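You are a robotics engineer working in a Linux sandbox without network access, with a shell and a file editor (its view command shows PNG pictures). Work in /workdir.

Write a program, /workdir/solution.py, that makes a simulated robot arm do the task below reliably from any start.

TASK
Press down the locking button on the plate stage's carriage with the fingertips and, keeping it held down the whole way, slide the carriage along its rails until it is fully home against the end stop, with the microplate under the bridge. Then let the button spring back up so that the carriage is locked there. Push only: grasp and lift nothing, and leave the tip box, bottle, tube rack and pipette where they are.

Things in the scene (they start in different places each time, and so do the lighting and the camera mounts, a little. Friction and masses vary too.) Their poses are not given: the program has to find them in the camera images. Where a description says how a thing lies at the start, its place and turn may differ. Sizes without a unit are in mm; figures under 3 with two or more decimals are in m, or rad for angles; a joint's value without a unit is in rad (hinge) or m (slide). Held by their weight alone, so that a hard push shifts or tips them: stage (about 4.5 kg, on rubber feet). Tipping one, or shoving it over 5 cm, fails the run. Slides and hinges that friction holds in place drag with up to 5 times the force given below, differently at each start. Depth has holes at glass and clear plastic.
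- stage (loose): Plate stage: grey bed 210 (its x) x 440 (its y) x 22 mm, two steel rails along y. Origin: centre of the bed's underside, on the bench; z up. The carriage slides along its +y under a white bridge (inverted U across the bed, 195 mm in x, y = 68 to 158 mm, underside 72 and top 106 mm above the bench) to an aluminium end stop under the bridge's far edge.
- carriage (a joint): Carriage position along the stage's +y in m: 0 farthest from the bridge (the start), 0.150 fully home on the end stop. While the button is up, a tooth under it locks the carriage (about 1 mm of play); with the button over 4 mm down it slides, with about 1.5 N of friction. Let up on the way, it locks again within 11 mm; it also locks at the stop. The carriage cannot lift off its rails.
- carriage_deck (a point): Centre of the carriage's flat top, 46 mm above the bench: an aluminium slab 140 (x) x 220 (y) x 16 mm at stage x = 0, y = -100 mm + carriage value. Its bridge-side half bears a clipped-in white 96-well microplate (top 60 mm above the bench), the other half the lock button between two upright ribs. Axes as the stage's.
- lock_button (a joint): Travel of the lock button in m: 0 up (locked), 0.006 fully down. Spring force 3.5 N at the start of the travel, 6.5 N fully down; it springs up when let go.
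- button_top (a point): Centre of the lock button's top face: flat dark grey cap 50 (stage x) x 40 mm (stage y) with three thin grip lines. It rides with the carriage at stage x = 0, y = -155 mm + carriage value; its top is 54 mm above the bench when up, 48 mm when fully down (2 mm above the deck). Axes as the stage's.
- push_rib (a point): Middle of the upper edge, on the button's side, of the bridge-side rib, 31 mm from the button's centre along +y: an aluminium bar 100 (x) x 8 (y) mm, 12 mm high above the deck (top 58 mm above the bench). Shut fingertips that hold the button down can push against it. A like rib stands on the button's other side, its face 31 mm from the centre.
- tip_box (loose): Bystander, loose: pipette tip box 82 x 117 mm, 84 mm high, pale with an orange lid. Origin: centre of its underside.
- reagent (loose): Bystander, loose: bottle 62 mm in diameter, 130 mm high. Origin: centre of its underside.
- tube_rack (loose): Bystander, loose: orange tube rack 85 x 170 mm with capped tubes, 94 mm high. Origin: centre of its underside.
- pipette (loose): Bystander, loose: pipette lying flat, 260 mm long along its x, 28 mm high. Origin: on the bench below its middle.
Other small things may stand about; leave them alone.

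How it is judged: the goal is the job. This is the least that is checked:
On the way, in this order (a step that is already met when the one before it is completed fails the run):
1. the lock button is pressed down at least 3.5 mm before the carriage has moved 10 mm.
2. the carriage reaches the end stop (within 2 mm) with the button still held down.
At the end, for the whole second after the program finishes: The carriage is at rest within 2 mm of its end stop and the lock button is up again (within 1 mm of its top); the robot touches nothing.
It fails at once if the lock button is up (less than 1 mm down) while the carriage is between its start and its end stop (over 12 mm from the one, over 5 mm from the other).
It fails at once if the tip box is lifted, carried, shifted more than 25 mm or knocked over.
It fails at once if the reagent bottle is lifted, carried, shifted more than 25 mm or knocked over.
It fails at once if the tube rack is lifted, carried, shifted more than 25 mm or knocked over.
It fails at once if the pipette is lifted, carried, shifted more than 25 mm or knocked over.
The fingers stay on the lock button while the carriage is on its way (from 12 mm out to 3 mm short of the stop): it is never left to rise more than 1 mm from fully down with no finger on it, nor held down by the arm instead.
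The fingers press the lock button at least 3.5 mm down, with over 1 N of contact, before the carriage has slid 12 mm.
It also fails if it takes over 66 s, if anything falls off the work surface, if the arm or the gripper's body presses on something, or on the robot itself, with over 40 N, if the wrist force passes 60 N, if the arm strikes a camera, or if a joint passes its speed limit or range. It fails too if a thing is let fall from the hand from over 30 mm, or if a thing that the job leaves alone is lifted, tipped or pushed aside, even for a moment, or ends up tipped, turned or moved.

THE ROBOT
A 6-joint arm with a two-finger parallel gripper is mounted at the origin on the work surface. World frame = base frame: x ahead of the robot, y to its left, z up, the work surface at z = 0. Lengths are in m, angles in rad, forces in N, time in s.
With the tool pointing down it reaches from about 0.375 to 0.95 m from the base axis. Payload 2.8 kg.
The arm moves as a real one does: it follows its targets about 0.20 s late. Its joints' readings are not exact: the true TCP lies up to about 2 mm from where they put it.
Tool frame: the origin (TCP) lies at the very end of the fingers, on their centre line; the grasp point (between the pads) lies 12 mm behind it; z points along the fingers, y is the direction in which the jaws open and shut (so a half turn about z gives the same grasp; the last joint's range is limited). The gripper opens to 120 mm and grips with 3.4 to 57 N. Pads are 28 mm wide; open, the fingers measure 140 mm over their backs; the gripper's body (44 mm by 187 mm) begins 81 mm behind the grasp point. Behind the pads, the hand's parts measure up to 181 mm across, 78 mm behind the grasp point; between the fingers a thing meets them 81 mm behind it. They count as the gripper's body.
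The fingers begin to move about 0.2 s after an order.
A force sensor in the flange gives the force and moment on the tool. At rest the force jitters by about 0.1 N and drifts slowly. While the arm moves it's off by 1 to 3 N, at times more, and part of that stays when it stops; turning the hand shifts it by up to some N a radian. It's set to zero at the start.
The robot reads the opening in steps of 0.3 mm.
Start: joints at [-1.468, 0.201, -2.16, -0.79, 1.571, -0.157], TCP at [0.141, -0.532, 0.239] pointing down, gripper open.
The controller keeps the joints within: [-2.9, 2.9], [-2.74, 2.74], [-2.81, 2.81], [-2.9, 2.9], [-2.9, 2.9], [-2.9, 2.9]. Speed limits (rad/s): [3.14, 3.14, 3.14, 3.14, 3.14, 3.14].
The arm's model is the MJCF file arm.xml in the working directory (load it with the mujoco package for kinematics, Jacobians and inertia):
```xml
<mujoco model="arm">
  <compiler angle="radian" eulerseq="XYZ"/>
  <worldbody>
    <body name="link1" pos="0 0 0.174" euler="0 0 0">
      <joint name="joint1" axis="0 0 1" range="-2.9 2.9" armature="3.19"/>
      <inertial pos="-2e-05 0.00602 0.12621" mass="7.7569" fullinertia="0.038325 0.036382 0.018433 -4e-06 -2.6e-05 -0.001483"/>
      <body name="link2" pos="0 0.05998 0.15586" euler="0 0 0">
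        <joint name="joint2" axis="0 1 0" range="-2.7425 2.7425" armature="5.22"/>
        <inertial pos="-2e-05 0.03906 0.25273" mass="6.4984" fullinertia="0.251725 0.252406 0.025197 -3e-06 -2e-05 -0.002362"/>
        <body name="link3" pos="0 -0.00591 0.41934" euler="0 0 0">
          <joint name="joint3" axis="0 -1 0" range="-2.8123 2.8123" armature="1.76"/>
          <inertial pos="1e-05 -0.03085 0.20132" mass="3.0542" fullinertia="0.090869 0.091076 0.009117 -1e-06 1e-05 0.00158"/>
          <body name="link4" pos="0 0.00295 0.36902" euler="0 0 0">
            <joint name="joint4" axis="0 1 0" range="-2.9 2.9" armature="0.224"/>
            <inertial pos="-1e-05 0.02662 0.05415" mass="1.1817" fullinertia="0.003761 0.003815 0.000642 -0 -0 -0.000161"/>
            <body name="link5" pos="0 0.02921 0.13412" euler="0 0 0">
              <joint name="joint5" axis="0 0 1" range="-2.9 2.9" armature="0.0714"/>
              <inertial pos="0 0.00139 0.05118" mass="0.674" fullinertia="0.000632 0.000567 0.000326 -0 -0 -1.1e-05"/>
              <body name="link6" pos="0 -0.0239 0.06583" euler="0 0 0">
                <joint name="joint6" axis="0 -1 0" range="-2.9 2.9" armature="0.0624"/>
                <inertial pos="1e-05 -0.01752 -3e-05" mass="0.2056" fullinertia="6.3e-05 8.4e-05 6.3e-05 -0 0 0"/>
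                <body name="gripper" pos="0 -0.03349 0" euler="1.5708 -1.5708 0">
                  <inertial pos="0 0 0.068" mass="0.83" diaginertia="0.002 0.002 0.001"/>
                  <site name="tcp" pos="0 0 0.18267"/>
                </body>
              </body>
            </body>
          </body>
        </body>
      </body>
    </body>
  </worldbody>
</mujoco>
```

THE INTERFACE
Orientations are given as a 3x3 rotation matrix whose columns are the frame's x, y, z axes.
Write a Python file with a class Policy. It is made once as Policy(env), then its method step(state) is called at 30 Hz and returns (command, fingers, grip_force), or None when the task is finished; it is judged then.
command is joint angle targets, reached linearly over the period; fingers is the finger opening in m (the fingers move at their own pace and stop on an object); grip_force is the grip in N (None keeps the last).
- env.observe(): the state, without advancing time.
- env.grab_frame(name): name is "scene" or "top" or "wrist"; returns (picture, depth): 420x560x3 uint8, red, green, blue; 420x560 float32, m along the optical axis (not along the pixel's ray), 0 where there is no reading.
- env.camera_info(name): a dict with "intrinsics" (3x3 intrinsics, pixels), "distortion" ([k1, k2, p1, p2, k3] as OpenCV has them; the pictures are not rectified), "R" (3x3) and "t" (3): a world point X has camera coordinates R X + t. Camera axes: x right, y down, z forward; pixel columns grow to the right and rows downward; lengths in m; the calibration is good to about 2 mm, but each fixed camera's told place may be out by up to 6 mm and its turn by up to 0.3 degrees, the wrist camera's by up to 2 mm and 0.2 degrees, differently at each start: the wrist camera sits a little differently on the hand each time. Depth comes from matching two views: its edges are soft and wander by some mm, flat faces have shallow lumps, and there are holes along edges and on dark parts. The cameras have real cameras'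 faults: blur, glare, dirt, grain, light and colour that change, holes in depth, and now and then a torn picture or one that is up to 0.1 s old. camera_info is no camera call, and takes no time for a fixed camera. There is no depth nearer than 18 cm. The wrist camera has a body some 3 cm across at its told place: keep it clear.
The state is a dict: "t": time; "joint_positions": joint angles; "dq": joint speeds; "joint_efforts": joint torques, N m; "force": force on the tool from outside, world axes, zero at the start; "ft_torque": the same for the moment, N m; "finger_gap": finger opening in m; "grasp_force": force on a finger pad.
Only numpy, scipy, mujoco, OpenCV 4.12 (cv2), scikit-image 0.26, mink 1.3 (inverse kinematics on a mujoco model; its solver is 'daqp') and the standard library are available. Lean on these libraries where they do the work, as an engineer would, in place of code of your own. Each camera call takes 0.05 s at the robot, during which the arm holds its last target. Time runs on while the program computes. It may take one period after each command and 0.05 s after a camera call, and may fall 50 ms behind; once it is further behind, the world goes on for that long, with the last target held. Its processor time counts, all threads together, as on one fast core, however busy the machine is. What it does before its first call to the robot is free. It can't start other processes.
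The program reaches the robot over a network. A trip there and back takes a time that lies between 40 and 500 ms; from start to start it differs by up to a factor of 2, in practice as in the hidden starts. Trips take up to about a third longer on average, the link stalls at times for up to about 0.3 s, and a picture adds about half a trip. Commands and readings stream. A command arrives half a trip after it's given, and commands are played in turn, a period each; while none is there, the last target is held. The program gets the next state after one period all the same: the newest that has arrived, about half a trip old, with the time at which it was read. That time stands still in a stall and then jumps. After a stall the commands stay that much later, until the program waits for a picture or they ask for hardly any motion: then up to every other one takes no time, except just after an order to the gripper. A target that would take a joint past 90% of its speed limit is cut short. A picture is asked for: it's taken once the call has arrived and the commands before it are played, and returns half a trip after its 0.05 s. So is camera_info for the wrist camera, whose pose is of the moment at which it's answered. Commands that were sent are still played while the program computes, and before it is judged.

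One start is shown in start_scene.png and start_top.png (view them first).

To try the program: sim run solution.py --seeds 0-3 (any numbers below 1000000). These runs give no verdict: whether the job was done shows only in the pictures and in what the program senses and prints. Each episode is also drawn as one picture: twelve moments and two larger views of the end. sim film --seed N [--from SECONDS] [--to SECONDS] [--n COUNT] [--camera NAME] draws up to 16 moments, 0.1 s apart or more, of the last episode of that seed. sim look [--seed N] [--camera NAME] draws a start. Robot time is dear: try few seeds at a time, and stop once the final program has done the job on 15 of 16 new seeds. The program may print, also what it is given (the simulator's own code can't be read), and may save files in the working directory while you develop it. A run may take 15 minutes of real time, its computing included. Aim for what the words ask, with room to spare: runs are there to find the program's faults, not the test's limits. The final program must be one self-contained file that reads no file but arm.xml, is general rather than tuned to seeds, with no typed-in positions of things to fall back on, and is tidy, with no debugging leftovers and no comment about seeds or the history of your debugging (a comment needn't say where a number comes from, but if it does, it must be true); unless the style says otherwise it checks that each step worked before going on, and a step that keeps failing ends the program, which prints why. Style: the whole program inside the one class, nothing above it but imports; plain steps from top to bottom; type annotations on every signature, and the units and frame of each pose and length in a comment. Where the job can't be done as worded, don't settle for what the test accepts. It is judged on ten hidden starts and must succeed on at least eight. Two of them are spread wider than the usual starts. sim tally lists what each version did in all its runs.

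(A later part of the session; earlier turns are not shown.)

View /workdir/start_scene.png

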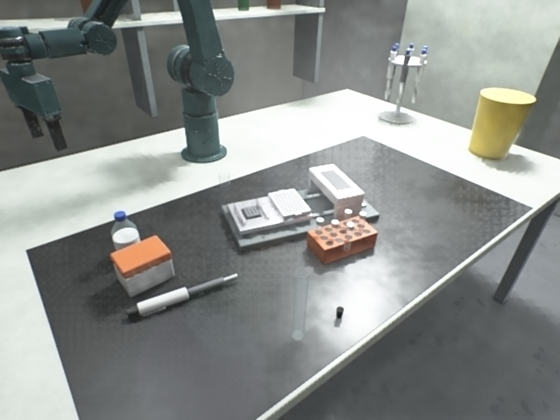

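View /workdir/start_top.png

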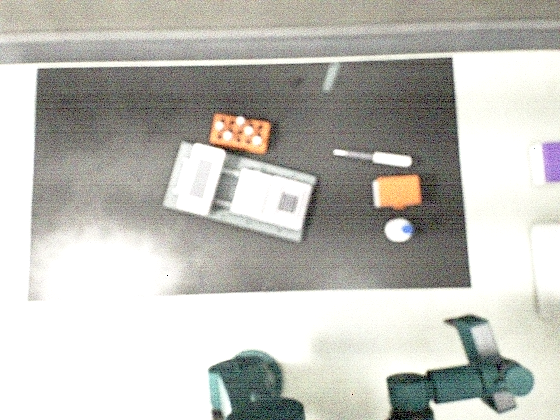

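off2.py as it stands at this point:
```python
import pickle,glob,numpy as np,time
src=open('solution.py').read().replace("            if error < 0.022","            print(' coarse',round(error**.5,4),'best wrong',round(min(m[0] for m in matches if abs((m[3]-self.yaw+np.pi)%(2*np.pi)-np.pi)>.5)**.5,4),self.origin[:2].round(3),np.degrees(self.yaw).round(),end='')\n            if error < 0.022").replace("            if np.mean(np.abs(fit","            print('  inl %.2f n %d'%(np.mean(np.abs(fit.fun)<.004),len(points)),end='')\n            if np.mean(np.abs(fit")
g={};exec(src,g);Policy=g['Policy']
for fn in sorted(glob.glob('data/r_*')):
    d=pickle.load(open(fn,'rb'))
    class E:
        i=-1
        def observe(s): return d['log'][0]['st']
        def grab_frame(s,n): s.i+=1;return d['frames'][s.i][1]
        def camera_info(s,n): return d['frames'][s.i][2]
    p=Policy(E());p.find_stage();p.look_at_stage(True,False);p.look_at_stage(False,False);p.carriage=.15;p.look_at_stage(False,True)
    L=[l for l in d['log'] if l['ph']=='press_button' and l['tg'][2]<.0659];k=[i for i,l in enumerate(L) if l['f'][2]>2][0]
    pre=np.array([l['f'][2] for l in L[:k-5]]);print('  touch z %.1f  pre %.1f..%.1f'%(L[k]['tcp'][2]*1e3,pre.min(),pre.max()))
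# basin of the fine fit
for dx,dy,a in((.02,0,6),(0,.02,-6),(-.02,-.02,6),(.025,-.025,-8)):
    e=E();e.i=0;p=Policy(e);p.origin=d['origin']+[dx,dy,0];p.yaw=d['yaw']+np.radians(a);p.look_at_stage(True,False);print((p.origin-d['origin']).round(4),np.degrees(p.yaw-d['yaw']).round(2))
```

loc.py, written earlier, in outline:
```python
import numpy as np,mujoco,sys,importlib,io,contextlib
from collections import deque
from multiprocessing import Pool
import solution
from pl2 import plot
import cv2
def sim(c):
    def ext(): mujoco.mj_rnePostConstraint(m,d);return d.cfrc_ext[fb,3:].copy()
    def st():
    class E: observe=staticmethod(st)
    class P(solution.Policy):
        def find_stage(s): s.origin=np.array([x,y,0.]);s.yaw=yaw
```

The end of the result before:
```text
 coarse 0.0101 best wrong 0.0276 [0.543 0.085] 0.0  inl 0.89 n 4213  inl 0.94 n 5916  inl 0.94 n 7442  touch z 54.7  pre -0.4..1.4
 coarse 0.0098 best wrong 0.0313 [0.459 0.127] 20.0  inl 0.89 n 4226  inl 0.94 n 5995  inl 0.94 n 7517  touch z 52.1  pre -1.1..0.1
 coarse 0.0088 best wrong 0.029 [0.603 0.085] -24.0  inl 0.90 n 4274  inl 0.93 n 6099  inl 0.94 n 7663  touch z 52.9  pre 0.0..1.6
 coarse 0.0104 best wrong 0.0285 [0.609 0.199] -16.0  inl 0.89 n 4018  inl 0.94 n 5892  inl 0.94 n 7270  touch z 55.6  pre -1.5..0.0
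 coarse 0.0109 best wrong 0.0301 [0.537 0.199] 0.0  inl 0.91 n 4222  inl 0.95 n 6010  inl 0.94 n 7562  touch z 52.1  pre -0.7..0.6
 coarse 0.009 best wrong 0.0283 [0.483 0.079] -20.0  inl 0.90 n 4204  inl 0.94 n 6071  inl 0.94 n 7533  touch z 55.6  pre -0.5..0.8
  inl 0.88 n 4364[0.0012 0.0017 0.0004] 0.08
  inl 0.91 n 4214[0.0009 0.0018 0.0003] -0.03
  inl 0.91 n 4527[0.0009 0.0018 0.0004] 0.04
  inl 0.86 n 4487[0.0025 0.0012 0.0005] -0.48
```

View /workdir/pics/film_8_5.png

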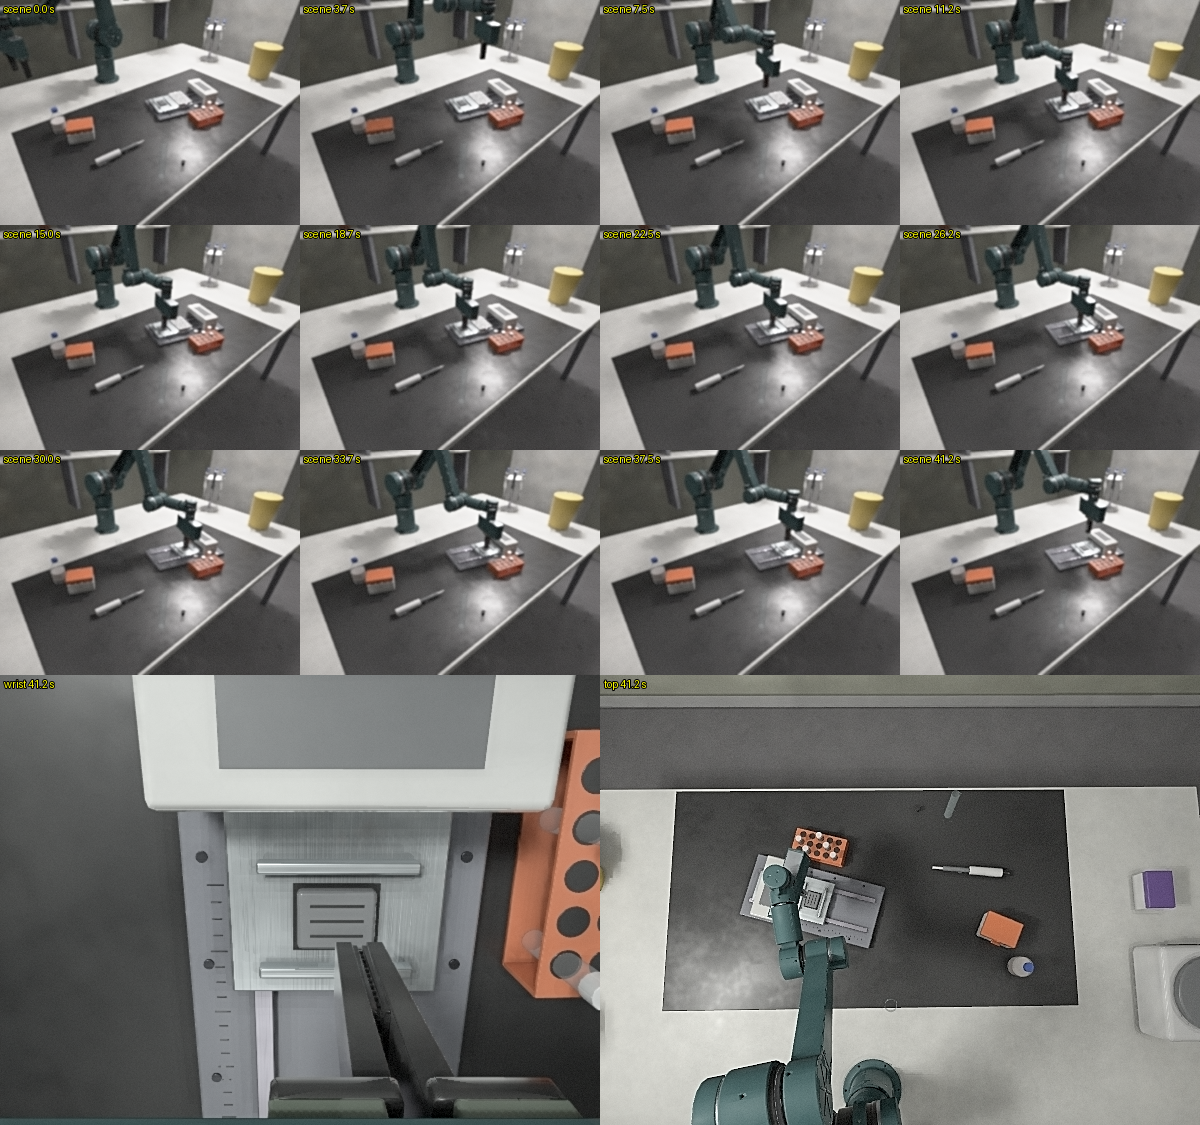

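```bash
cd /workdir; cat > solution.py <<'E'
from collections import deque
from collections.abc import Generator, Iterator
from typing import Any

import cv2
import mink
import mujoco
import numpy as np
from scipy import ndimage, optimize, special
from scipy.spatial.transform import Rotation


class Policy:
    """Hold the plate stage's lock button down with shut fingertips and slide the carriage home.

    Units are m, rad, N and s. The world frame is the robot's base frame. The stage frame has its
    origin under the middle of the bed, y along the rails towards the bridge and z up.
    Every step that moves the arm is a generator that yields once per control period.
    """

    PERIOD = 1 / 30  # s
    LAST_TRY_BY = 43.0  # s, a later try would not end within the time allowed
    GRIP = 30.0  # N, keeps the empty fingers shut

    # The stage (m, stage frame), with the carriage at its start.
    STROKE = 0.150
    BUTTON_Y = -0.155
    BUTTON_TOP = 0.054
    BUTTON_TRAVEL = 0.006
    RIB_FROM_BUTTON = 0.031

    # The hand (m, stage frame).
    FINGER_HALF_WIDTH = 0.014  # along the rails
    RIB_GAP = 0.006  # left between the fingertips and the push rib on landing
    SURVEY = np.array([-0.02, -0.02, 0.30])  # TCP from which the wrist camera sees most of the stage
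    HOVER_Z = 0.15  # TCP height from which it sees the button closely

    # Contact.
    TOUCH_FORCE = 2.3  # N, less than the button's preload
    HOLD_FORCE = 14.0  # N, about twice the spring's force with the button fully down
    USUAL_DRAG = 5.0  # N, of the carriage on its rails
    STOP_FORCE = 6.0  # N over the drag felt on the way: the carriage is on its end stop
    JAM_FORCE = 24.0  # N along the rails
    ADMITTANCE = 0.00008  # m/s per N, low enough for stiff contact over a slow link
    FEEL_SPEED = 0.004  # m/s
    SLIDE_SPEED = 0.014  # m/s
    CREEP_SPEED = 0.0025  # m/s

    # Dry friction of joints 1 to 4 (N m) and their servos' stiffness (N m/rad), from logged efforts.
    JOINT_FRICTION = np.array([10.0, 17.0, 7.7, 3.0])
    SERVO_STIFFNESS = np.array([2300.0, 4000.0, 1850.0, 560.0])

    def __init__(self, env: Any) -> None:
        self.model = mujoco.MjModel.from_xml_path("arm.xml")
        self.data = mujoco.MjData(self.model)
        self.ik_state = mink.Configuration(self.model)
        self.ik_task = mink.FrameTask("tcp", "site", position_cost=1.0, orientation_cost=0.5)

        self.env = env
        self.state = env.observe()
        self.forces: deque[np.ndarray] = deque(maxlen=4)  # N, world axes, the latest readings
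        self.force_zero = np.zeros(3)  # N, world axes

        self.origin = np.zeros(3)  # m, world frame: the stage frame's origin, set by find_stage
        self.yaw = 0.0  # rad, the stage frame's turn about world z, set by find_stage
        self.carriage = 0.0  # m along the stage's y

        self.hand_turn = 0.0  # rad about the stage's z: 0 has the wrist camera on the bridge's side
        self.target = np.zeros(3)  # m, stage frame, where the TCP should be
        self.load = np.zeros(3)  # N, stage axes, the force the fingertips should exert
        self.joints = np.array(self.state["joint_positions"])  # rad, where the joints should be
        self.lead = np.zeros(6)  # rad, added to them in contact, against friction and load
        self.drive = np.zeros(4)  # the way joints 1 to 4 are being driven, -1 to 1
        self.drive_at_touch = np.zeros(4)
        self.job = self.run()

    def step(self, state: dict[str, Any]) -> tuple[np.ndarray, float, float] | None:
        self.state = state
        self.forces.append(np.array(state["force"]))
        try:
            next(self.job)
        except StopIteration:
            return None
        except RuntimeError as reason:
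            print(f"Stopped: {reason}.")
            return None
        return self.joints + self.lead, 0.0, self.GRIP

    # ------------------------------------------------------------------ the job

    def run(self) -> Iterator[None]:
        self.find_stage()
        yield from self.go_to_survey()
        self.look_at_stage(fit_yaw=True, fit_carriage=False)
        yield from self.move_to(self.over_button(self.HOVER_Z), 1.5)
        self.look_at_stage(fit_yaw=False, fit_carriage=False)
        print(f"Stage at x {self.origin[0]:.3f} m, y {self.origin[1]:.3f} m, turned {self.yaw:.2f} rad.")

        for _ in range(2):
            pressed = yield from self.press_button()
            if pressed:
                yield from self.slide_home()
            yield from self.release_button()
            button_depth = self.look_at_stage(fit_yaw=False, fit_carriage=True)  # m
            print(f"Carriage seen at {self.carriage * 1e3:.1f} mm, button {button_depth * 1e3:.1f} mm down.")
            if abs(self.carriage - self.STROKE) < 0.004 and button_depth < 0.002:  # m, with the camera's error
                print("Done: the carriage is home and locked.")
                return
            if self.state["t"] > self.LAST_TRY_BY:
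                break
        raise RuntimeError("the carriage is not seen home and locked, and no try or time is left")

    def go_to_survey(self) -> Iterator[None]:
        """Swing over the stage, with the jaws' opening direction across the rails."""
        x, y, _ = self.to_world(self.SURVEY)  # m, world frame
        bearing = np.arctan2(y, x)  # rad about world z
        last_joint = (bearing - self.yaw + np.pi / 2) % (2 * np.pi) - np.pi  # rad, roughly
        if abs(last_joint) > 2.2:
            self.hand_turn = np.pi
            last_joint -= np.copysign(np.pi, last_joint)
        guess = np.array([bearing, *self.joints[1:5], last_joint])  # rad
        start, end = self.joints, self.solve_joints(self.SURVEY, guess, 30)  # rad
        for share in self.ease(max(2.0, 1.6 * np.abs(end - start).max())):
            self.joints = start + share * (end - start)
            yield
        yield from self.settle()

    def press_button(self) -> Generator[None, None, bool]:
        """Press the button fully down; tell whether it went down as a button should."""
        margin = 0.012  # m, searched above and below the height at which the button was seen
        yield from self.move_to(self.over_button(self.BUTTON_TOP + margin), 1.5)

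        # Feel for the button's top, zeroing the force sensor on the first half of the way down.
        idle_forces = list(self.forces)  # N, world axes
        while True:
            if self.tcp()[2] > self.BUTTON_TOP + margin / 2:
                idle_forces.append(self.forces[-1])
            self.force_zero = np.mean(idle_forces[-30:], axis=0)
            if self.force()[2] > self.TOUCH_FORCE:
                break
            if self.target[2] < self.BUTTON_TOP - margin:
                print("Felt no button.")
                return False
            if self.force()[2] < self.TOUCH_FORCE / 2:
                self.drive = self.drive_at_touch = self.friction_share()
            self.target[2] -= self.FEEL_SPEED * self.PERIOD
            self.joints = self.solve_joints(self.target, self.joints)
            yield
        touch_z = self.tcp()[2]  # m, stage frame

        # Run through its travel while the holding force builds up.
        bottom = np.array([*self.target[:2], touch_z - self.BUTTON_TRAVEL])  # m, stage frame
        for _ in self.push_to(bottom, np.array([0.0, 0.0, -self.HOLD_FORCE]), 2.0):
            yield
            if self.force()[2] > self.HOLD_FORCE:
                break

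        # It is fully down once it bears clearly more than its spring's force.
        for _ in range(round(8.0 / self.PERIOD)):
            if self.force()[2] > self.HOLD_FORCE - 3.0:
                print(f"Pressed {(touch_z - self.tcp()[2]) * 1e3:.1f} mm with {self.force()[2]:.1f} N.")
                return bool(self.tcp()[2] < self.BUTTON_TOP - self.BUTTON_TRAVEL / 3)
            yield from self.hold_down(0.0)
        print("The button did not bottom out.")
        return False

    def slide_home(self) -> Iterator[None]:
        """Slide along the rails, holding the button down, until the end stop is felt.

        The fingertips may carry the carriage by friction or slip on to the rib, so the stop comes
        up to RIB_GAP later than the stroke alone says.
        """
        start = self.tcp()  # m, stage frame
        home_y = start[1] + self.STROKE - self.carriage  # m, stage frame, of the TCP without slip
        drags = [self.USUAL_DRAG]  # N
        least_hold, most_rise = np.inf, 0.0  # N, m
        speed = 0.0  # m/s
        while True:
            _, y, z = self.tcp()  # m, stage frame
            resistance, hold = -self.force()[1], self.force()[2]  # N
            if y < home_y - 0.005:
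                drags.append(resistance)
                least_hold, most_rise = min(least_hold, hold), max(most_rise, z - start[2])
            elif resistance > np.median(drags[-90:]) + self.STOP_FORCE:
                outcome = "End stop felt"
                break
            if resistance > self.JAM_FORCE:
                outcome = "Carriage jammed"
                break
            if self.target[1] > home_y + self.RIB_GAP + 0.020:
                outcome = "No end stop felt"
                break

            # Slow down near the stop, and whenever the holding force strays.
            wanted = np.clip(home_y - 0.002 - self.target[1], self.CREEP_SPEED, self.SLIDE_SPEED)  # m/s
            wanted *= np.interp(hold - self.HOLD_FORCE, [-6.0, -3.0, 5.0, 12.0], [0.2, 1.0, 1.0, 0.2])
            speed += np.clip(wanted - speed, -0.03 * self.PERIOD, 0.006 * self.PERIOD)
            self.load[1] = min(self.USUAL_DRAG, self.load[1] + self.USUAL_DRAG * self.PERIOD)
            yield from self.hold_down(speed)

        print(f"{outcome} after {(y - start[1]) * 1e3:.1f} mm, at {resistance:.1f} N. On the way the button "
              f"bore at least {least_hold:.1f} N and the fingertips rose at most {most_rise * 1e3:.1f} mm.")
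        self.carriage = min(self.STROKE, self.carriage + y - start[1])

    def release_button(self) -> Iterator[None]:
        """Ease the push, never pulling back, then rise, so that the carriage locks on its stop."""
        eased = self.target.copy()  # m, stage frame
        eased[1] = min(eased[1], self.tcp()[1] + 0.003)
        yield from self.push_to(eased, self.load * [0.0, 0.0, 1.0], 1.0)
        clear = eased + [0.0, 0.0, 0.015]  # m, stage frame, above the ribs
        yield from self.push_to(clear, np.zeros(3), 2.0)
        self.joints, self.lead = self.joints + self.lead, np.zeros(6)
        yield from self.move_to(self.over_button(self.HOVER_Z), 1.5)

    # ------------------------------------------------------------------ seeing

    def find_stage(self) -> None:
        """Find the stage roughly, by matching its height map to the top camera's at every turn."""
        cell = 0.006  # m
        corner, shape = np.array([0.0, -0.8]), (200, 266)  # the map's corner (m, world frame) and cells
        edges = [corner[axis] + cell * np.arange(shape[axis] + 1) for axis in range(2)]  # m, world frame
        reach = 42  # cells from the template's middle to its edge
        grid = np.mgrid[-reach:reach + 1, -reach:reach + 1] * cell  # m, world axes
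        for _ in range(3):
            points = self.point_cloud("top", 1)  # m, world frame
            points = points[points[:, 2] > -0.05]
            counts = np.histogram2d(*points.T[:2], edges)[0]
            sums = np.histogram2d(*points.T[:2], edges, weights=np.minimum(points[:, 2], 0.15))[0]
            nearest = ndimage.distance_transform_edt(counts == 0, return_distances=False, return_indices=True)
            heights = (sums / np.maximum(counts, 1))[tuple(nearest)].astype(np.float32)  # m, holes filled

            matches = []
            for yaw in np.radians(np.arange(-180, 180, 4)):
                x, y = self.unturn(*grid, yaw)  # m, stage frame
                mask = ((np.abs(x) < 0.12) & (np.abs(y) < 0.235)).astype(np.float32)
                template = self.stage_height(x, y, 0.0, 0.0, cell / 2).astype(np.float32)
                errors = cv2.matchTemplate(heights, template, cv2.TM_SQDIFF, mask=mask) / mask.sum()  # m^2
                row, column = np.unravel_index(errors.argmin(), errors.shape)
                matches.append((errors[row, column], row, column, yaw))
            error, row, column, self.yaw = min(matches)
            self.origin[:2] = corner + cell * (np.array([row, column]) + reach + 0.5)
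            if error < 0.022 ** 2:
                return
        raise RuntimeError("the top camera shows nothing like the stage")

    def look_at_stage(self, fit_yaw: bool, fit_carriage: bool) -> float:
        """Refine the stage's pose with the wrist camera; return how far the button is down (m)."""
        free = np.array([True, True, True, fit_yaw, fit_carriage, True])
        values = np.zeros(6)  # changes of x, y, z (m, stage frame), yaw (rad), carriage and button (m)

        def misfit(guess: np.ndarray, points: np.ndarray, blur: float) -> np.ndarray:
            values[free] = guess
            x, y, z = (points - values[:3]).T  # m, stage frame
            return z - self.stage_height(*self.unturn(x, y, values[3]), self.carriage + values[4], values[5], blur)

        for _ in range(3):
            points = (self.point_cloud("wrist", 4) - self.origin) @ self.stage_axes()  # m, stage frame
            points = points[(np.abs(points) < [0.125, 0.24, 0.12]).all(axis=1)]
            if len(points) < 1000:
                continue
            guess = np.zeros(free.sum())
            for blur, noise in ((0.005, 0.008), (0.0015, 0.002)):  # m, first coarse and then fine
                guess = optimize.least_squares(misfit, guess, args=(points, blur), loss="soft_l1",
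                                               f_scale=noise, xtol=1e-3, ftol=1e-4, max_nfev=20).x
            if np.mean(np.abs(misfit(guess, points, blur)) < 0.004) > 0.7:  # most points lie within 4 mm
                self.origin = self.to_world(values[:3])
                self.yaw += values[3]
                self.carriage += values[4]
                return float(values[5])
        raise RuntimeError("what the wrist camera sees does not fit the stage")

    def point_cloud(self, camera: str, stride: int) -> np.ndarray:
        """Depth readings of every stride-th pixel as points (m, world frame)."""
        _, depth = self.env.grab_frame(camera)
        info = self.env.camera_info(camera)
        rows, columns = np.array(np.nonzero(depth[::stride, ::stride] > 0)) * stride
        if len(rows) == 0:
            return np.zeros((0, 3))
        pixels = np.column_stack([columns, rows]).astype(float)[:, None]
        rays = cv2.undistortPoints(pixels, info["intrinsics"], info["distortion"])[:, 0]
        points = np.column_stack([rays, np.ones(len(rays))]) * depth[rows, columns, None]  # m, camera frame
        return (points - info["t"]) @ info["R"]

    def stage_height(self, x: np.ndarray, y: np.ndarray, carriage: float, button: float, blur: float) -> np.ndarray:
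        """Height of the stage's top at x, y, with edges softened by blur (all m, stage frame)."""
        button_y = self.BUTTON_Y + carriage
        blocks = (  # width in x, length in y, middle in y, top
            (0.210, 0.440, 0.0, 0.022),  # bed
            (0.140, 0.220, -0.100 + carriage, 0.046),  # deck
            (0.128, 0.086, -0.037 + carriage, 0.060),  # microplate
            (0.100, 0.008, button_y - 0.035, 0.058),  # rear rib
            (0.100, 0.008, button_y + 0.035, 0.058),  # push rib
            (0.050, 0.040, button_y, self.BUTTON_TOP - button),  # button
            (0.195, 0.090, 0.113, 0.106),  # bridge
        )
        height = np.zeros_like(x)
        for width, length, middle, top in blocks:
            inside = np.minimum(width / 2 - np.abs(x), length / 2 - np.abs(y - middle))
            height += (top - height) * special.expit(inside / blur)
        return height

    # ------------------------------------------------------------------ moving

    def move_to(self, end: np.ndarray, duration: float) -> Iterator[None]:
        """Move the TCP through free space straight to end (m, stage frame) in duration (s), and settle."""
        start = self.tcp(self.joints)  # m, stage frame
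        for share in self.ease(duration):
            self.target = start + share * (end - start)
            self.joints = self.solve_joints(self.target, self.joints)
            yield
        yield from self.settle()

    def settle(self) -> Iterator[None]:
        """Wait until the arm stands still at its target."""
        for _ in range(round(3.0 / self.PERIOD)):
            yield
            error = np.abs(self.state["joint_positions"] - self.joints).max()  # rad
            if error < 0.002 and np.abs(self.state["dq"]).max() < 0.01:
                return
        if error > 0.01:
            raise RuntimeError("the arm did not reach its target")

    def push_to(self, end: np.ndarray, load: np.ndarray, duration: float) -> Iterator[None]:
        """In contact, go evenly to end (m, stage frame) and load (N, stage axes) in duration (s)."""
        start, first_load = self.target, self.load
        for share in np.linspace(0.0, 1.0, round(duration / self.PERIOD)):
            self.target = start + share * (end - start)
            self.load = first_load + share * (load - first_load)
            yield from self.push()

    def hold_down(self, speed: float) -> Iterator[None]:
        """For one period, regulate the holding force and move along the rails at speed (m/s)."""
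        climb = self.ADMITTANCE * (self.force()[2] - self.HOLD_FORCE)  # m/s
        self.target = self.target + np.array([0.0, speed, climb]) * self.PERIOD
        yield from self.push()

    def push(self) -> Iterator[None]:
        """Command the target and the load for one period of contact.

        In contact the servos act as springs about the friction torque they had at the touch: a
        joint gives under load, and sticks for some mm at the TCP when it reverses. Each joint's
        target is led by the load's torque and by most of the change in its friction torque.
        """
        joints = self.solve_joints(self.target, self.joints)  # rad
        reversal = 0.0004  # rad of travel over which a joint's drive builds up
        self.drive = np.clip(self.drive + (joints - self.joints)[:4] / reversal, -1.0, 1.0)
        self.joints = joints
        jacobian = np.zeros((3, 6))  # m/rad, world axes
        mujoco.mj_jacSite(self.model, self.ik_state.data, jacobian, None, self.model.site("tcp").id)
        load = (jacobian.T @ self.stage_axes() @ self.load)[:4]  # N m
        friction = 0.85 * (self.drive - self.drive_at_touch) * self.JOINT_FRICTION  # N m
        self.lead[:4] = (load + friction) / self.SERVO_STIFFNESS
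        yield

    def friction_share(self) -> np.ndarray:
        """Efforts of joints 1 to 4 beyond gravity, as shares (-1 to 1) of their dry friction."""
        self.data.qpos[:] = self.state["joint_positions"]
        mujoco.mj_forward(self.model, self.data)
        return np.clip((self.state["joint_efforts"] - self.data.qfrc_bias)[:4] / self.JOINT_FRICTION, -1.0, 1.0)

    def solve_joints(self, position: np.ndarray, guess: np.ndarray, rounds: int = 2) -> np.ndarray:
        """Joint angles (rad) near guess for the TCP at position (m, stage frame), pointing down."""
        hand = Rotation.from_euler("xz", [np.pi, self.yaw + self.hand_turn + np.pi / 2]).as_matrix()  # world axes
        self.ik_task.set_target(
            mink.SE3.from_rotation_and_translation(mink.SO3.from_matrix(hand), self.to_world(position)))
        self.ik_state.update(guess)
        for _ in range(rounds):
            self.ik_state.integrate_inplace(mink.solve_ik(self.ik_state, [self.ik_task], 1.0, "daqp", 1e-5), 1.0)
        if np.linalg.norm(self.ik_task.compute_error(self.ik_state)) > 0.002:  # m and rad
            raise RuntimeError("the stage is out of the arm's reach")
        return self.ik_state.q.copy()

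    def ease(self, duration: float) -> np.ndarray:
        """Shares of the way (0 to 1), one per period, of a minimum-jerk move of duration (s)."""
        time = np.linspace(0.0, 1.0, round(duration / self.PERIOD) + 1)[1:]
        return time ** 3 * (10 - 15 * time + 6 * time ** 2)

    # ------------------------------------------------------------------ frames

    def over_button(self, height: float) -> np.ndarray:
        """The point at height over where the fingertips land on the button (m, stage frame)."""
        rib_y = self.BUTTON_Y + self.carriage + self.RIB_FROM_BUTTON
        return np.array([0.0, rib_y - self.RIB_GAP - self.FINGER_HALF_WIDTH, height])

    def tcp(self, joints: np.ndarray | None = None) -> np.ndarray:
        """The TCP (m, stage frame) at the given joint angles (rad), or else at those last read."""
        self.data.qpos[:] = self.state["joint_positions"] if joints is None else joints
        mujoco.mj_kinematics(self.model, self.data)
        return (self.data.site("tcp").xpos - self.origin) @ self.stage_axes()

    def force(self) -> np.ndarray:
        """Smoothed contact force on the fingertips (N, stage axes)."""
        return (np.mean(self.forces, axis=0) - self.force_zero) @ self.stage_axes()

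    def stage_axes(self) -> np.ndarray:
        """The stage's axes as columns, in the world frame."""
        return Rotation.from_euler("z", self.yaw).as_matrix()

    def to_world(self, point: np.ndarray) -> np.ndarray:
        """A point (m) of the stage frame in the world frame."""
        return self.origin + self.stage_axes() @ point

    @staticmethod
    def unturn(x: np.ndarray, y: np.ndarray, yaw: float) -> tuple[np.ndarray, np.ndarray]:
        """Coordinates x, y (m) in a frame that is turned by yaw (rad) about z."""
        return np.cos(yaw) * x + np.sin(yaw) * y, np.cos(yaw) * y - np.sin(yaw) * x
E
python off2.py | head -3
cat > loc2.py <<'E'
from loc import *
rng=np.random.default_rng(1)
C=[(round(rng.uniform(.44,.72),2),round(rng.uniform(-.1,.3),2),round(rng.uniform(-55,55) if i<32 else rng.uniform(-180,180)),round(rng.uniform(.5,1.5),1),round(rng.uniform(1.5,9),1),round(rng.uniform(.05,.6),2),round(rng.uniform(.85,1.15),2)) for i in range(40)]
if __name__=='__main__':
    with Pool(4) as P: R=P.map(sim,C)
    for c,(L,o) in zip(C,R):
        mid=(L[:,4]>1)&(L[:,4]<149)
        if not mid.any(): print(c,o);continue
        print(c,'T %.1f c %.2f  minb %.2f Fz %.1f..%.1f  |F| %.1f maxFy %.1f minFz %.1f'%(L[-1,0],L[-1,4],L[mid,5].min(),L[mid,3].min(),L[mid,3].max(),np.linalg.norm(L[:,1:4],axis=1).max(),-L[:,2].min(),L[:,3].min()),'End stop felt' in o,o.splitlines()[-1][:40])
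E
OMP_NUM_THREADS=1 python loc2.py
```

```text
 coarse 0.0101 best wrong 0.0276 [0.543 0.085] 0.0  touch z 54.7  pre -0.4..1.4
 coarse 0.0098 best wrong 0.0313 [0.459 0.127] 20.0  touch z 52.1  pre -1.1..0.1
 coarse 0.0088 best wrong 0.029 [0.603 0.085] -24.0  touch z 52.9  pre 0.0..1.6
(0.58, 0.28, -39, 1.4, 3.8, 0.28, 1.1) T 34.1 c 150.01  minb 6.02 Fz 13.8..14.5  |F| 29.7 maxFy 15.2 minFz 0.0 True Done: the carriage is home and locked.
(0.55, 0.12, -52, 1.3, 5.5, 0.23, 1.09) T 33.8 c 150.02  minb 6.01 Fz 9.6..20.0  |F| 29.1 maxFy 15.2 minFz 0.0 True Done: the carriage is home and locked.
(0.52, 0.08, -40, 0.9, 3.0, 0.19, 1.08) T 33.8 c 150.01  minb 6.01 Fz 9.4..19.4  |F| 26.8 maxFy 11.7 minFz 0.0 True Done: the carriage is home and locked.
(0.52, 0.09, 53, 1.5, 6.9, 0.35, 0.93) T 36.1 c 150.02  minb 6.02 Fz 11.5..14.2  |F| 17.5 maxFy 13.6 minFz -7.7 True Done: the carriage is home and locked.
(0.48, 0.29, 2, 0.6, 6.2, 0.48, 1.03) T 40.0 c 150.02  minb 6.02 Fz 14.1..15.9  |F| 26.6 maxFy 15.3 minFz -1.2 True Done: the carriage is home and locked.
(0.7, -0.08, 3, 1.0, 2.0, 0.4, 1.11) T 36.2 c 150.00  minb 6.02 Fz 14.2..18.6  |F| 18.8 maxFy 9.6 minFz 0.0 True Done: the carriage is home and locked.
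(0.61, 0.0, 37, 1.0, 5.3, 0.46, 0.89) T 37.2 c 150.02  minb 6.02 Fz 12.1..14.1  |F| 18.7 maxFy 11.7 minFz -5.6 True Done: the carriage is home and locked.
(0.67, 0.17, 32, 0.7, 7.5, 0.16, 0.87) T 38.0 c 150.02  minb 6.02 Fz 11.4..14.7  |F| 18.1 maxFy 14.7 minFz -3.2 True Done: the carriage is home and locked.
(0.68, 0.24, 41, 1.0, 3.6, 0.05, 1.04) T 34.1 c 150.01  minb 6.02 Fz 14.1..15.0  |F| 15.5 maxFy 9.6 minFz 0.0 True Done: the carriage is home and locked.
(0.64, 0.23, -24, 0.7, 6.3, 0.49, 1.14) T 38.8 c 149.90  minb 6.02 Fz 14.1..17.6  |F| 30.1 maxFy 18.1 minFz -1.2 True Done: the carriage is home and locked.
(0.48, 0.09, 43, 0.9, 5.9, 0.06, 1.05) T 37.2 c 150.01  minb 6.02 Fz 13.4..14.3  |F| 17.0 maxFy 13.6 minFz -5.6 True Done: the carriage is home and locked.
(0.7, 0.23, 42, 1.2, 3.3, 0.47, 0.91) T 36.4 c 150.01  minb 6.02 Fz 13.4..14.1  |F| 15.3 maxFy 10.0 minFz 0.0 True Done: the carriage is home and locked.
(0.67, -0.07, 36, 0.7, 4.3, 0.22, 1.06) T 35.9 c 150.01  minb 6.02 Fz 14.0..15.1  |F| 16.7 maxFy 13.5 minFz -6.4 True Done: the carriage is home and locked.
(0.49, 0.06, -54, 0.8, 4.7, 0.11, 1.04) T 32.9 c 150.02  minb 6.01 Fz 10.2..17.8  |F| 27.3 maxFy 13.4 minFz 0.0 True Done: the carriage is home and locked.
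(0.55, 0.19, 17, 0.9, 8.0, 0.4, 1.09) T 40.4 c 150.00  minb 6.01 Fz 10.0..16.4  |F| 21.2 maxFy 16.1 minFz -3.8 True Done: the carriage is home and locked.
(0.54, 0.12, -33, 1.5, 3.3, 0.19, 0.87) T 33.5 c 150.01  minb 6.02 Fz 11.7..16.5  |F| 26.8 maxFy 12.0 minFz 0.0 True Done: the carriage is home and locked.
(0.51, 0.21, 22, 0.6, 4.3, 0.28, 1.05) T 38.0 c 149.99  minb 6.02 Fz 12.6..17.1  |F| 17.6 maxFy 12.1 minFz -2.3 True Done: the carriage is home and locked.
(0.57, 0.13, 37, 1.2, 4.2, 0.3, 0.96) T 35.7 c 150.01  minb 6.02 Fz 13.7..14.2  |F| 15.0 maxFy 10.4 minFz 0.0 True Done: the carriage is home and locked.
(0.47, -0.02, -24, 0.8, 3.8, 0.37, 1.14) T 36.1 c 150.01  minb 6.02 Fz 11.7..19.9  |F| 22.3 maxFy 11.9 minFz 0.0 True Done: the carriage is home and locked.
(0.66, 0.22, 29, 1.1, 8.4, 0.43, 1.0) T 39.7 c 149.98  minb 6.01 Fz 10.4..14.9  |F| 20.1 maxFy 14.4 minFz -3.9 True Done: the carriage is home and locked.
(0.46, 0.1, -32, 0.6, 5.3, 0.48, 0.94) T 39.0 c 150.02  minb 6.02 Fz 13.8..18.5  |F| 29.1 maxFy 16.1 minFz -0.8 True Done: the carriage is home and locked.
(0.66, 0.11, -39, 1.5, 4.5, 0.21, 1.1) T 33.8 c 150.01  minb 6.02 Fz 14.1..15.4  |F| 28.2 maxFy 13.5 minFz 0.0 True Done: the carriage is home and locked.
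(0.47, 0.19, -34, 0.9, 3.2, 0.51, 0.97) T 36.1 c 150.01  minb 6.01 Fz 11.0..18.1  |F| 31.1 maxFy 15.2 minFz 0.0 True Done: the carriage is home and locked.
(0.71, 0.15, 21, 1.0, 3.8, 0.27, 1.13) T 35.8 c 150.00  minb 6.02 Fz 14.2..16.8  |F| 17.3 maxFy 10.6 minFz 0.0 True Done: the carriage is home and locked.
(0.5, 0.3, 28, 0.9, 6.3, 0.26, 0.96) T 39.0 c 150.02  minb 6.02 Fz 11.3..14.8  |F| 19.4 maxFy 13.8 minFz -3.6 True Done: the carriage is home and locked.
(0.58, -0.09, -1, 1.5, 3.6, 0.46, 0.98) T 37.0 c 150.01  minb 6.02 Fz 14.1..15.4  |F| 15.8 maxFy 11.8 minFz 0.0 True Done: the carriage is home and locked.
(0.5, 0.26, -53, 0.8, 9.0, 0.19, 1.1) T 37.1 c 149.97  minb 5.97 Fz 6.3..21.6  |F| 31.8 maxFy 19.9 minFz -6.4 True Done: the carriage is home and locked.
(0.61, 0.22, 14, 0.9, 7.2, 0.06, 0.98) T 37.9 c 150.02  minb 6.01 Fz 10.2..15.5  |F| 19.8 maxFy 14.0 minFz -3.3 True Done: the carriage is home and locked.
(0.54, 0.09, -41, 0.7, 5.7, 0.26, 1.09) T 37.4 c 149.93  minb 6.01 Fz 9.8..20.5  |F| 26.4 maxFy 15.7 minFz -3.1 True Done: the carriage is home and locked.
(0.61, 0.24, 26, 1.1, 3.7, 0.48, 0.93) T 37.0 c 149.99  minb 6.02 Fz 13.6..14.4  |F| 16.2 maxFy 11.4 minFz 0.0 True Done: the carriage is home and locked.
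(0.46, 0.29, 4, 1.3, 5.5, 0.39, 0.86) T 36.6 c 150.02  minb 6.02 Fz 14.1..16.7  |F| 26.5 maxFy 14.1 minFz 0.0 True Done: the carriage is home and locked.
(0.49, 0.17, 8, 0.7, 8.6, 0.13, 1.0) T 38.5 c 150.00  minb 6.01 Fz 12.3..16.0  |F| 23.4 maxFy 15.8 minFz -2.4 True Done: the carriage is home and locked.
(0.48, 0.19, -81, 0.6, 1.8, 0.15, 0.91) T 32.4 c 150.01  minb 6.02 Fz 11.5..14.0  |F| 27.2 maxFy 11.5 minFz 0.0 True Done: the carriage is home and locked.
(0.59, 0.08, 165, 1.5, 7.5, 0.42, 1.1) T 36.7 c 150.02  minb 6.02 Fz 14.1..16.6  |F| 18.8 maxFy 15.3 minFz 0.0 True Done: the carriage is home and locked.
(0.7, -0.09, -137, 0.9, 2.2, 0.38, 0.93) T 33.4 c 150.01  minb 6.02 Fz 12.4..13.9  |F| 30.0 maxFy 15.4 minFz 0.0 True Done: the carriage is home and locked.
(0.51, 0.02, -145, 1.2, 6.4, 0.38, 0.86) T 34.6 c 150.02  minb 6.02 Fz 11.8..18.3  |F| 29.8 maxFy 17.0 minFz 0.0 True Done: the carriage is home and locked.
(0.56, 0.17, -124, 0.9, 1.6, 0.1, 0.91) T 32.6 c 150.01  minb 6.02 Fz 12.8..13.9  |F| 24.3 maxFy 10.9 minFz 0.0 True Done: the carriage is home and locked.
(0.56, 0.09, 138, 0.8, 1.7, 0.5, 0.87) T 34.9 c 150.01  minb 6.02 Fz 14.0..15.8  |F| 15.9 maxFy 8.3 minFz -5.8 True Done: the carriage is home and locked.
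(0.47, 0.29, 91, 0.8, 2.5, 0.26, 0.95) T 34.4 c 150.01  minb 6.02 Fz 14.0..15.7  |F| 16.0 maxFy 8.6 minFz -5.7 True Done: the carriage is home and locked.
(0.68, 0.07, -150, 1.4, 6.2, 0.11, 0.88) T 32.7 c 150.02  minb 6.02 Fz 14.1..14.8  |F| 25.6 maxFy 14.1 minFz 0.0 True Done: the carriage is home and locked.
```

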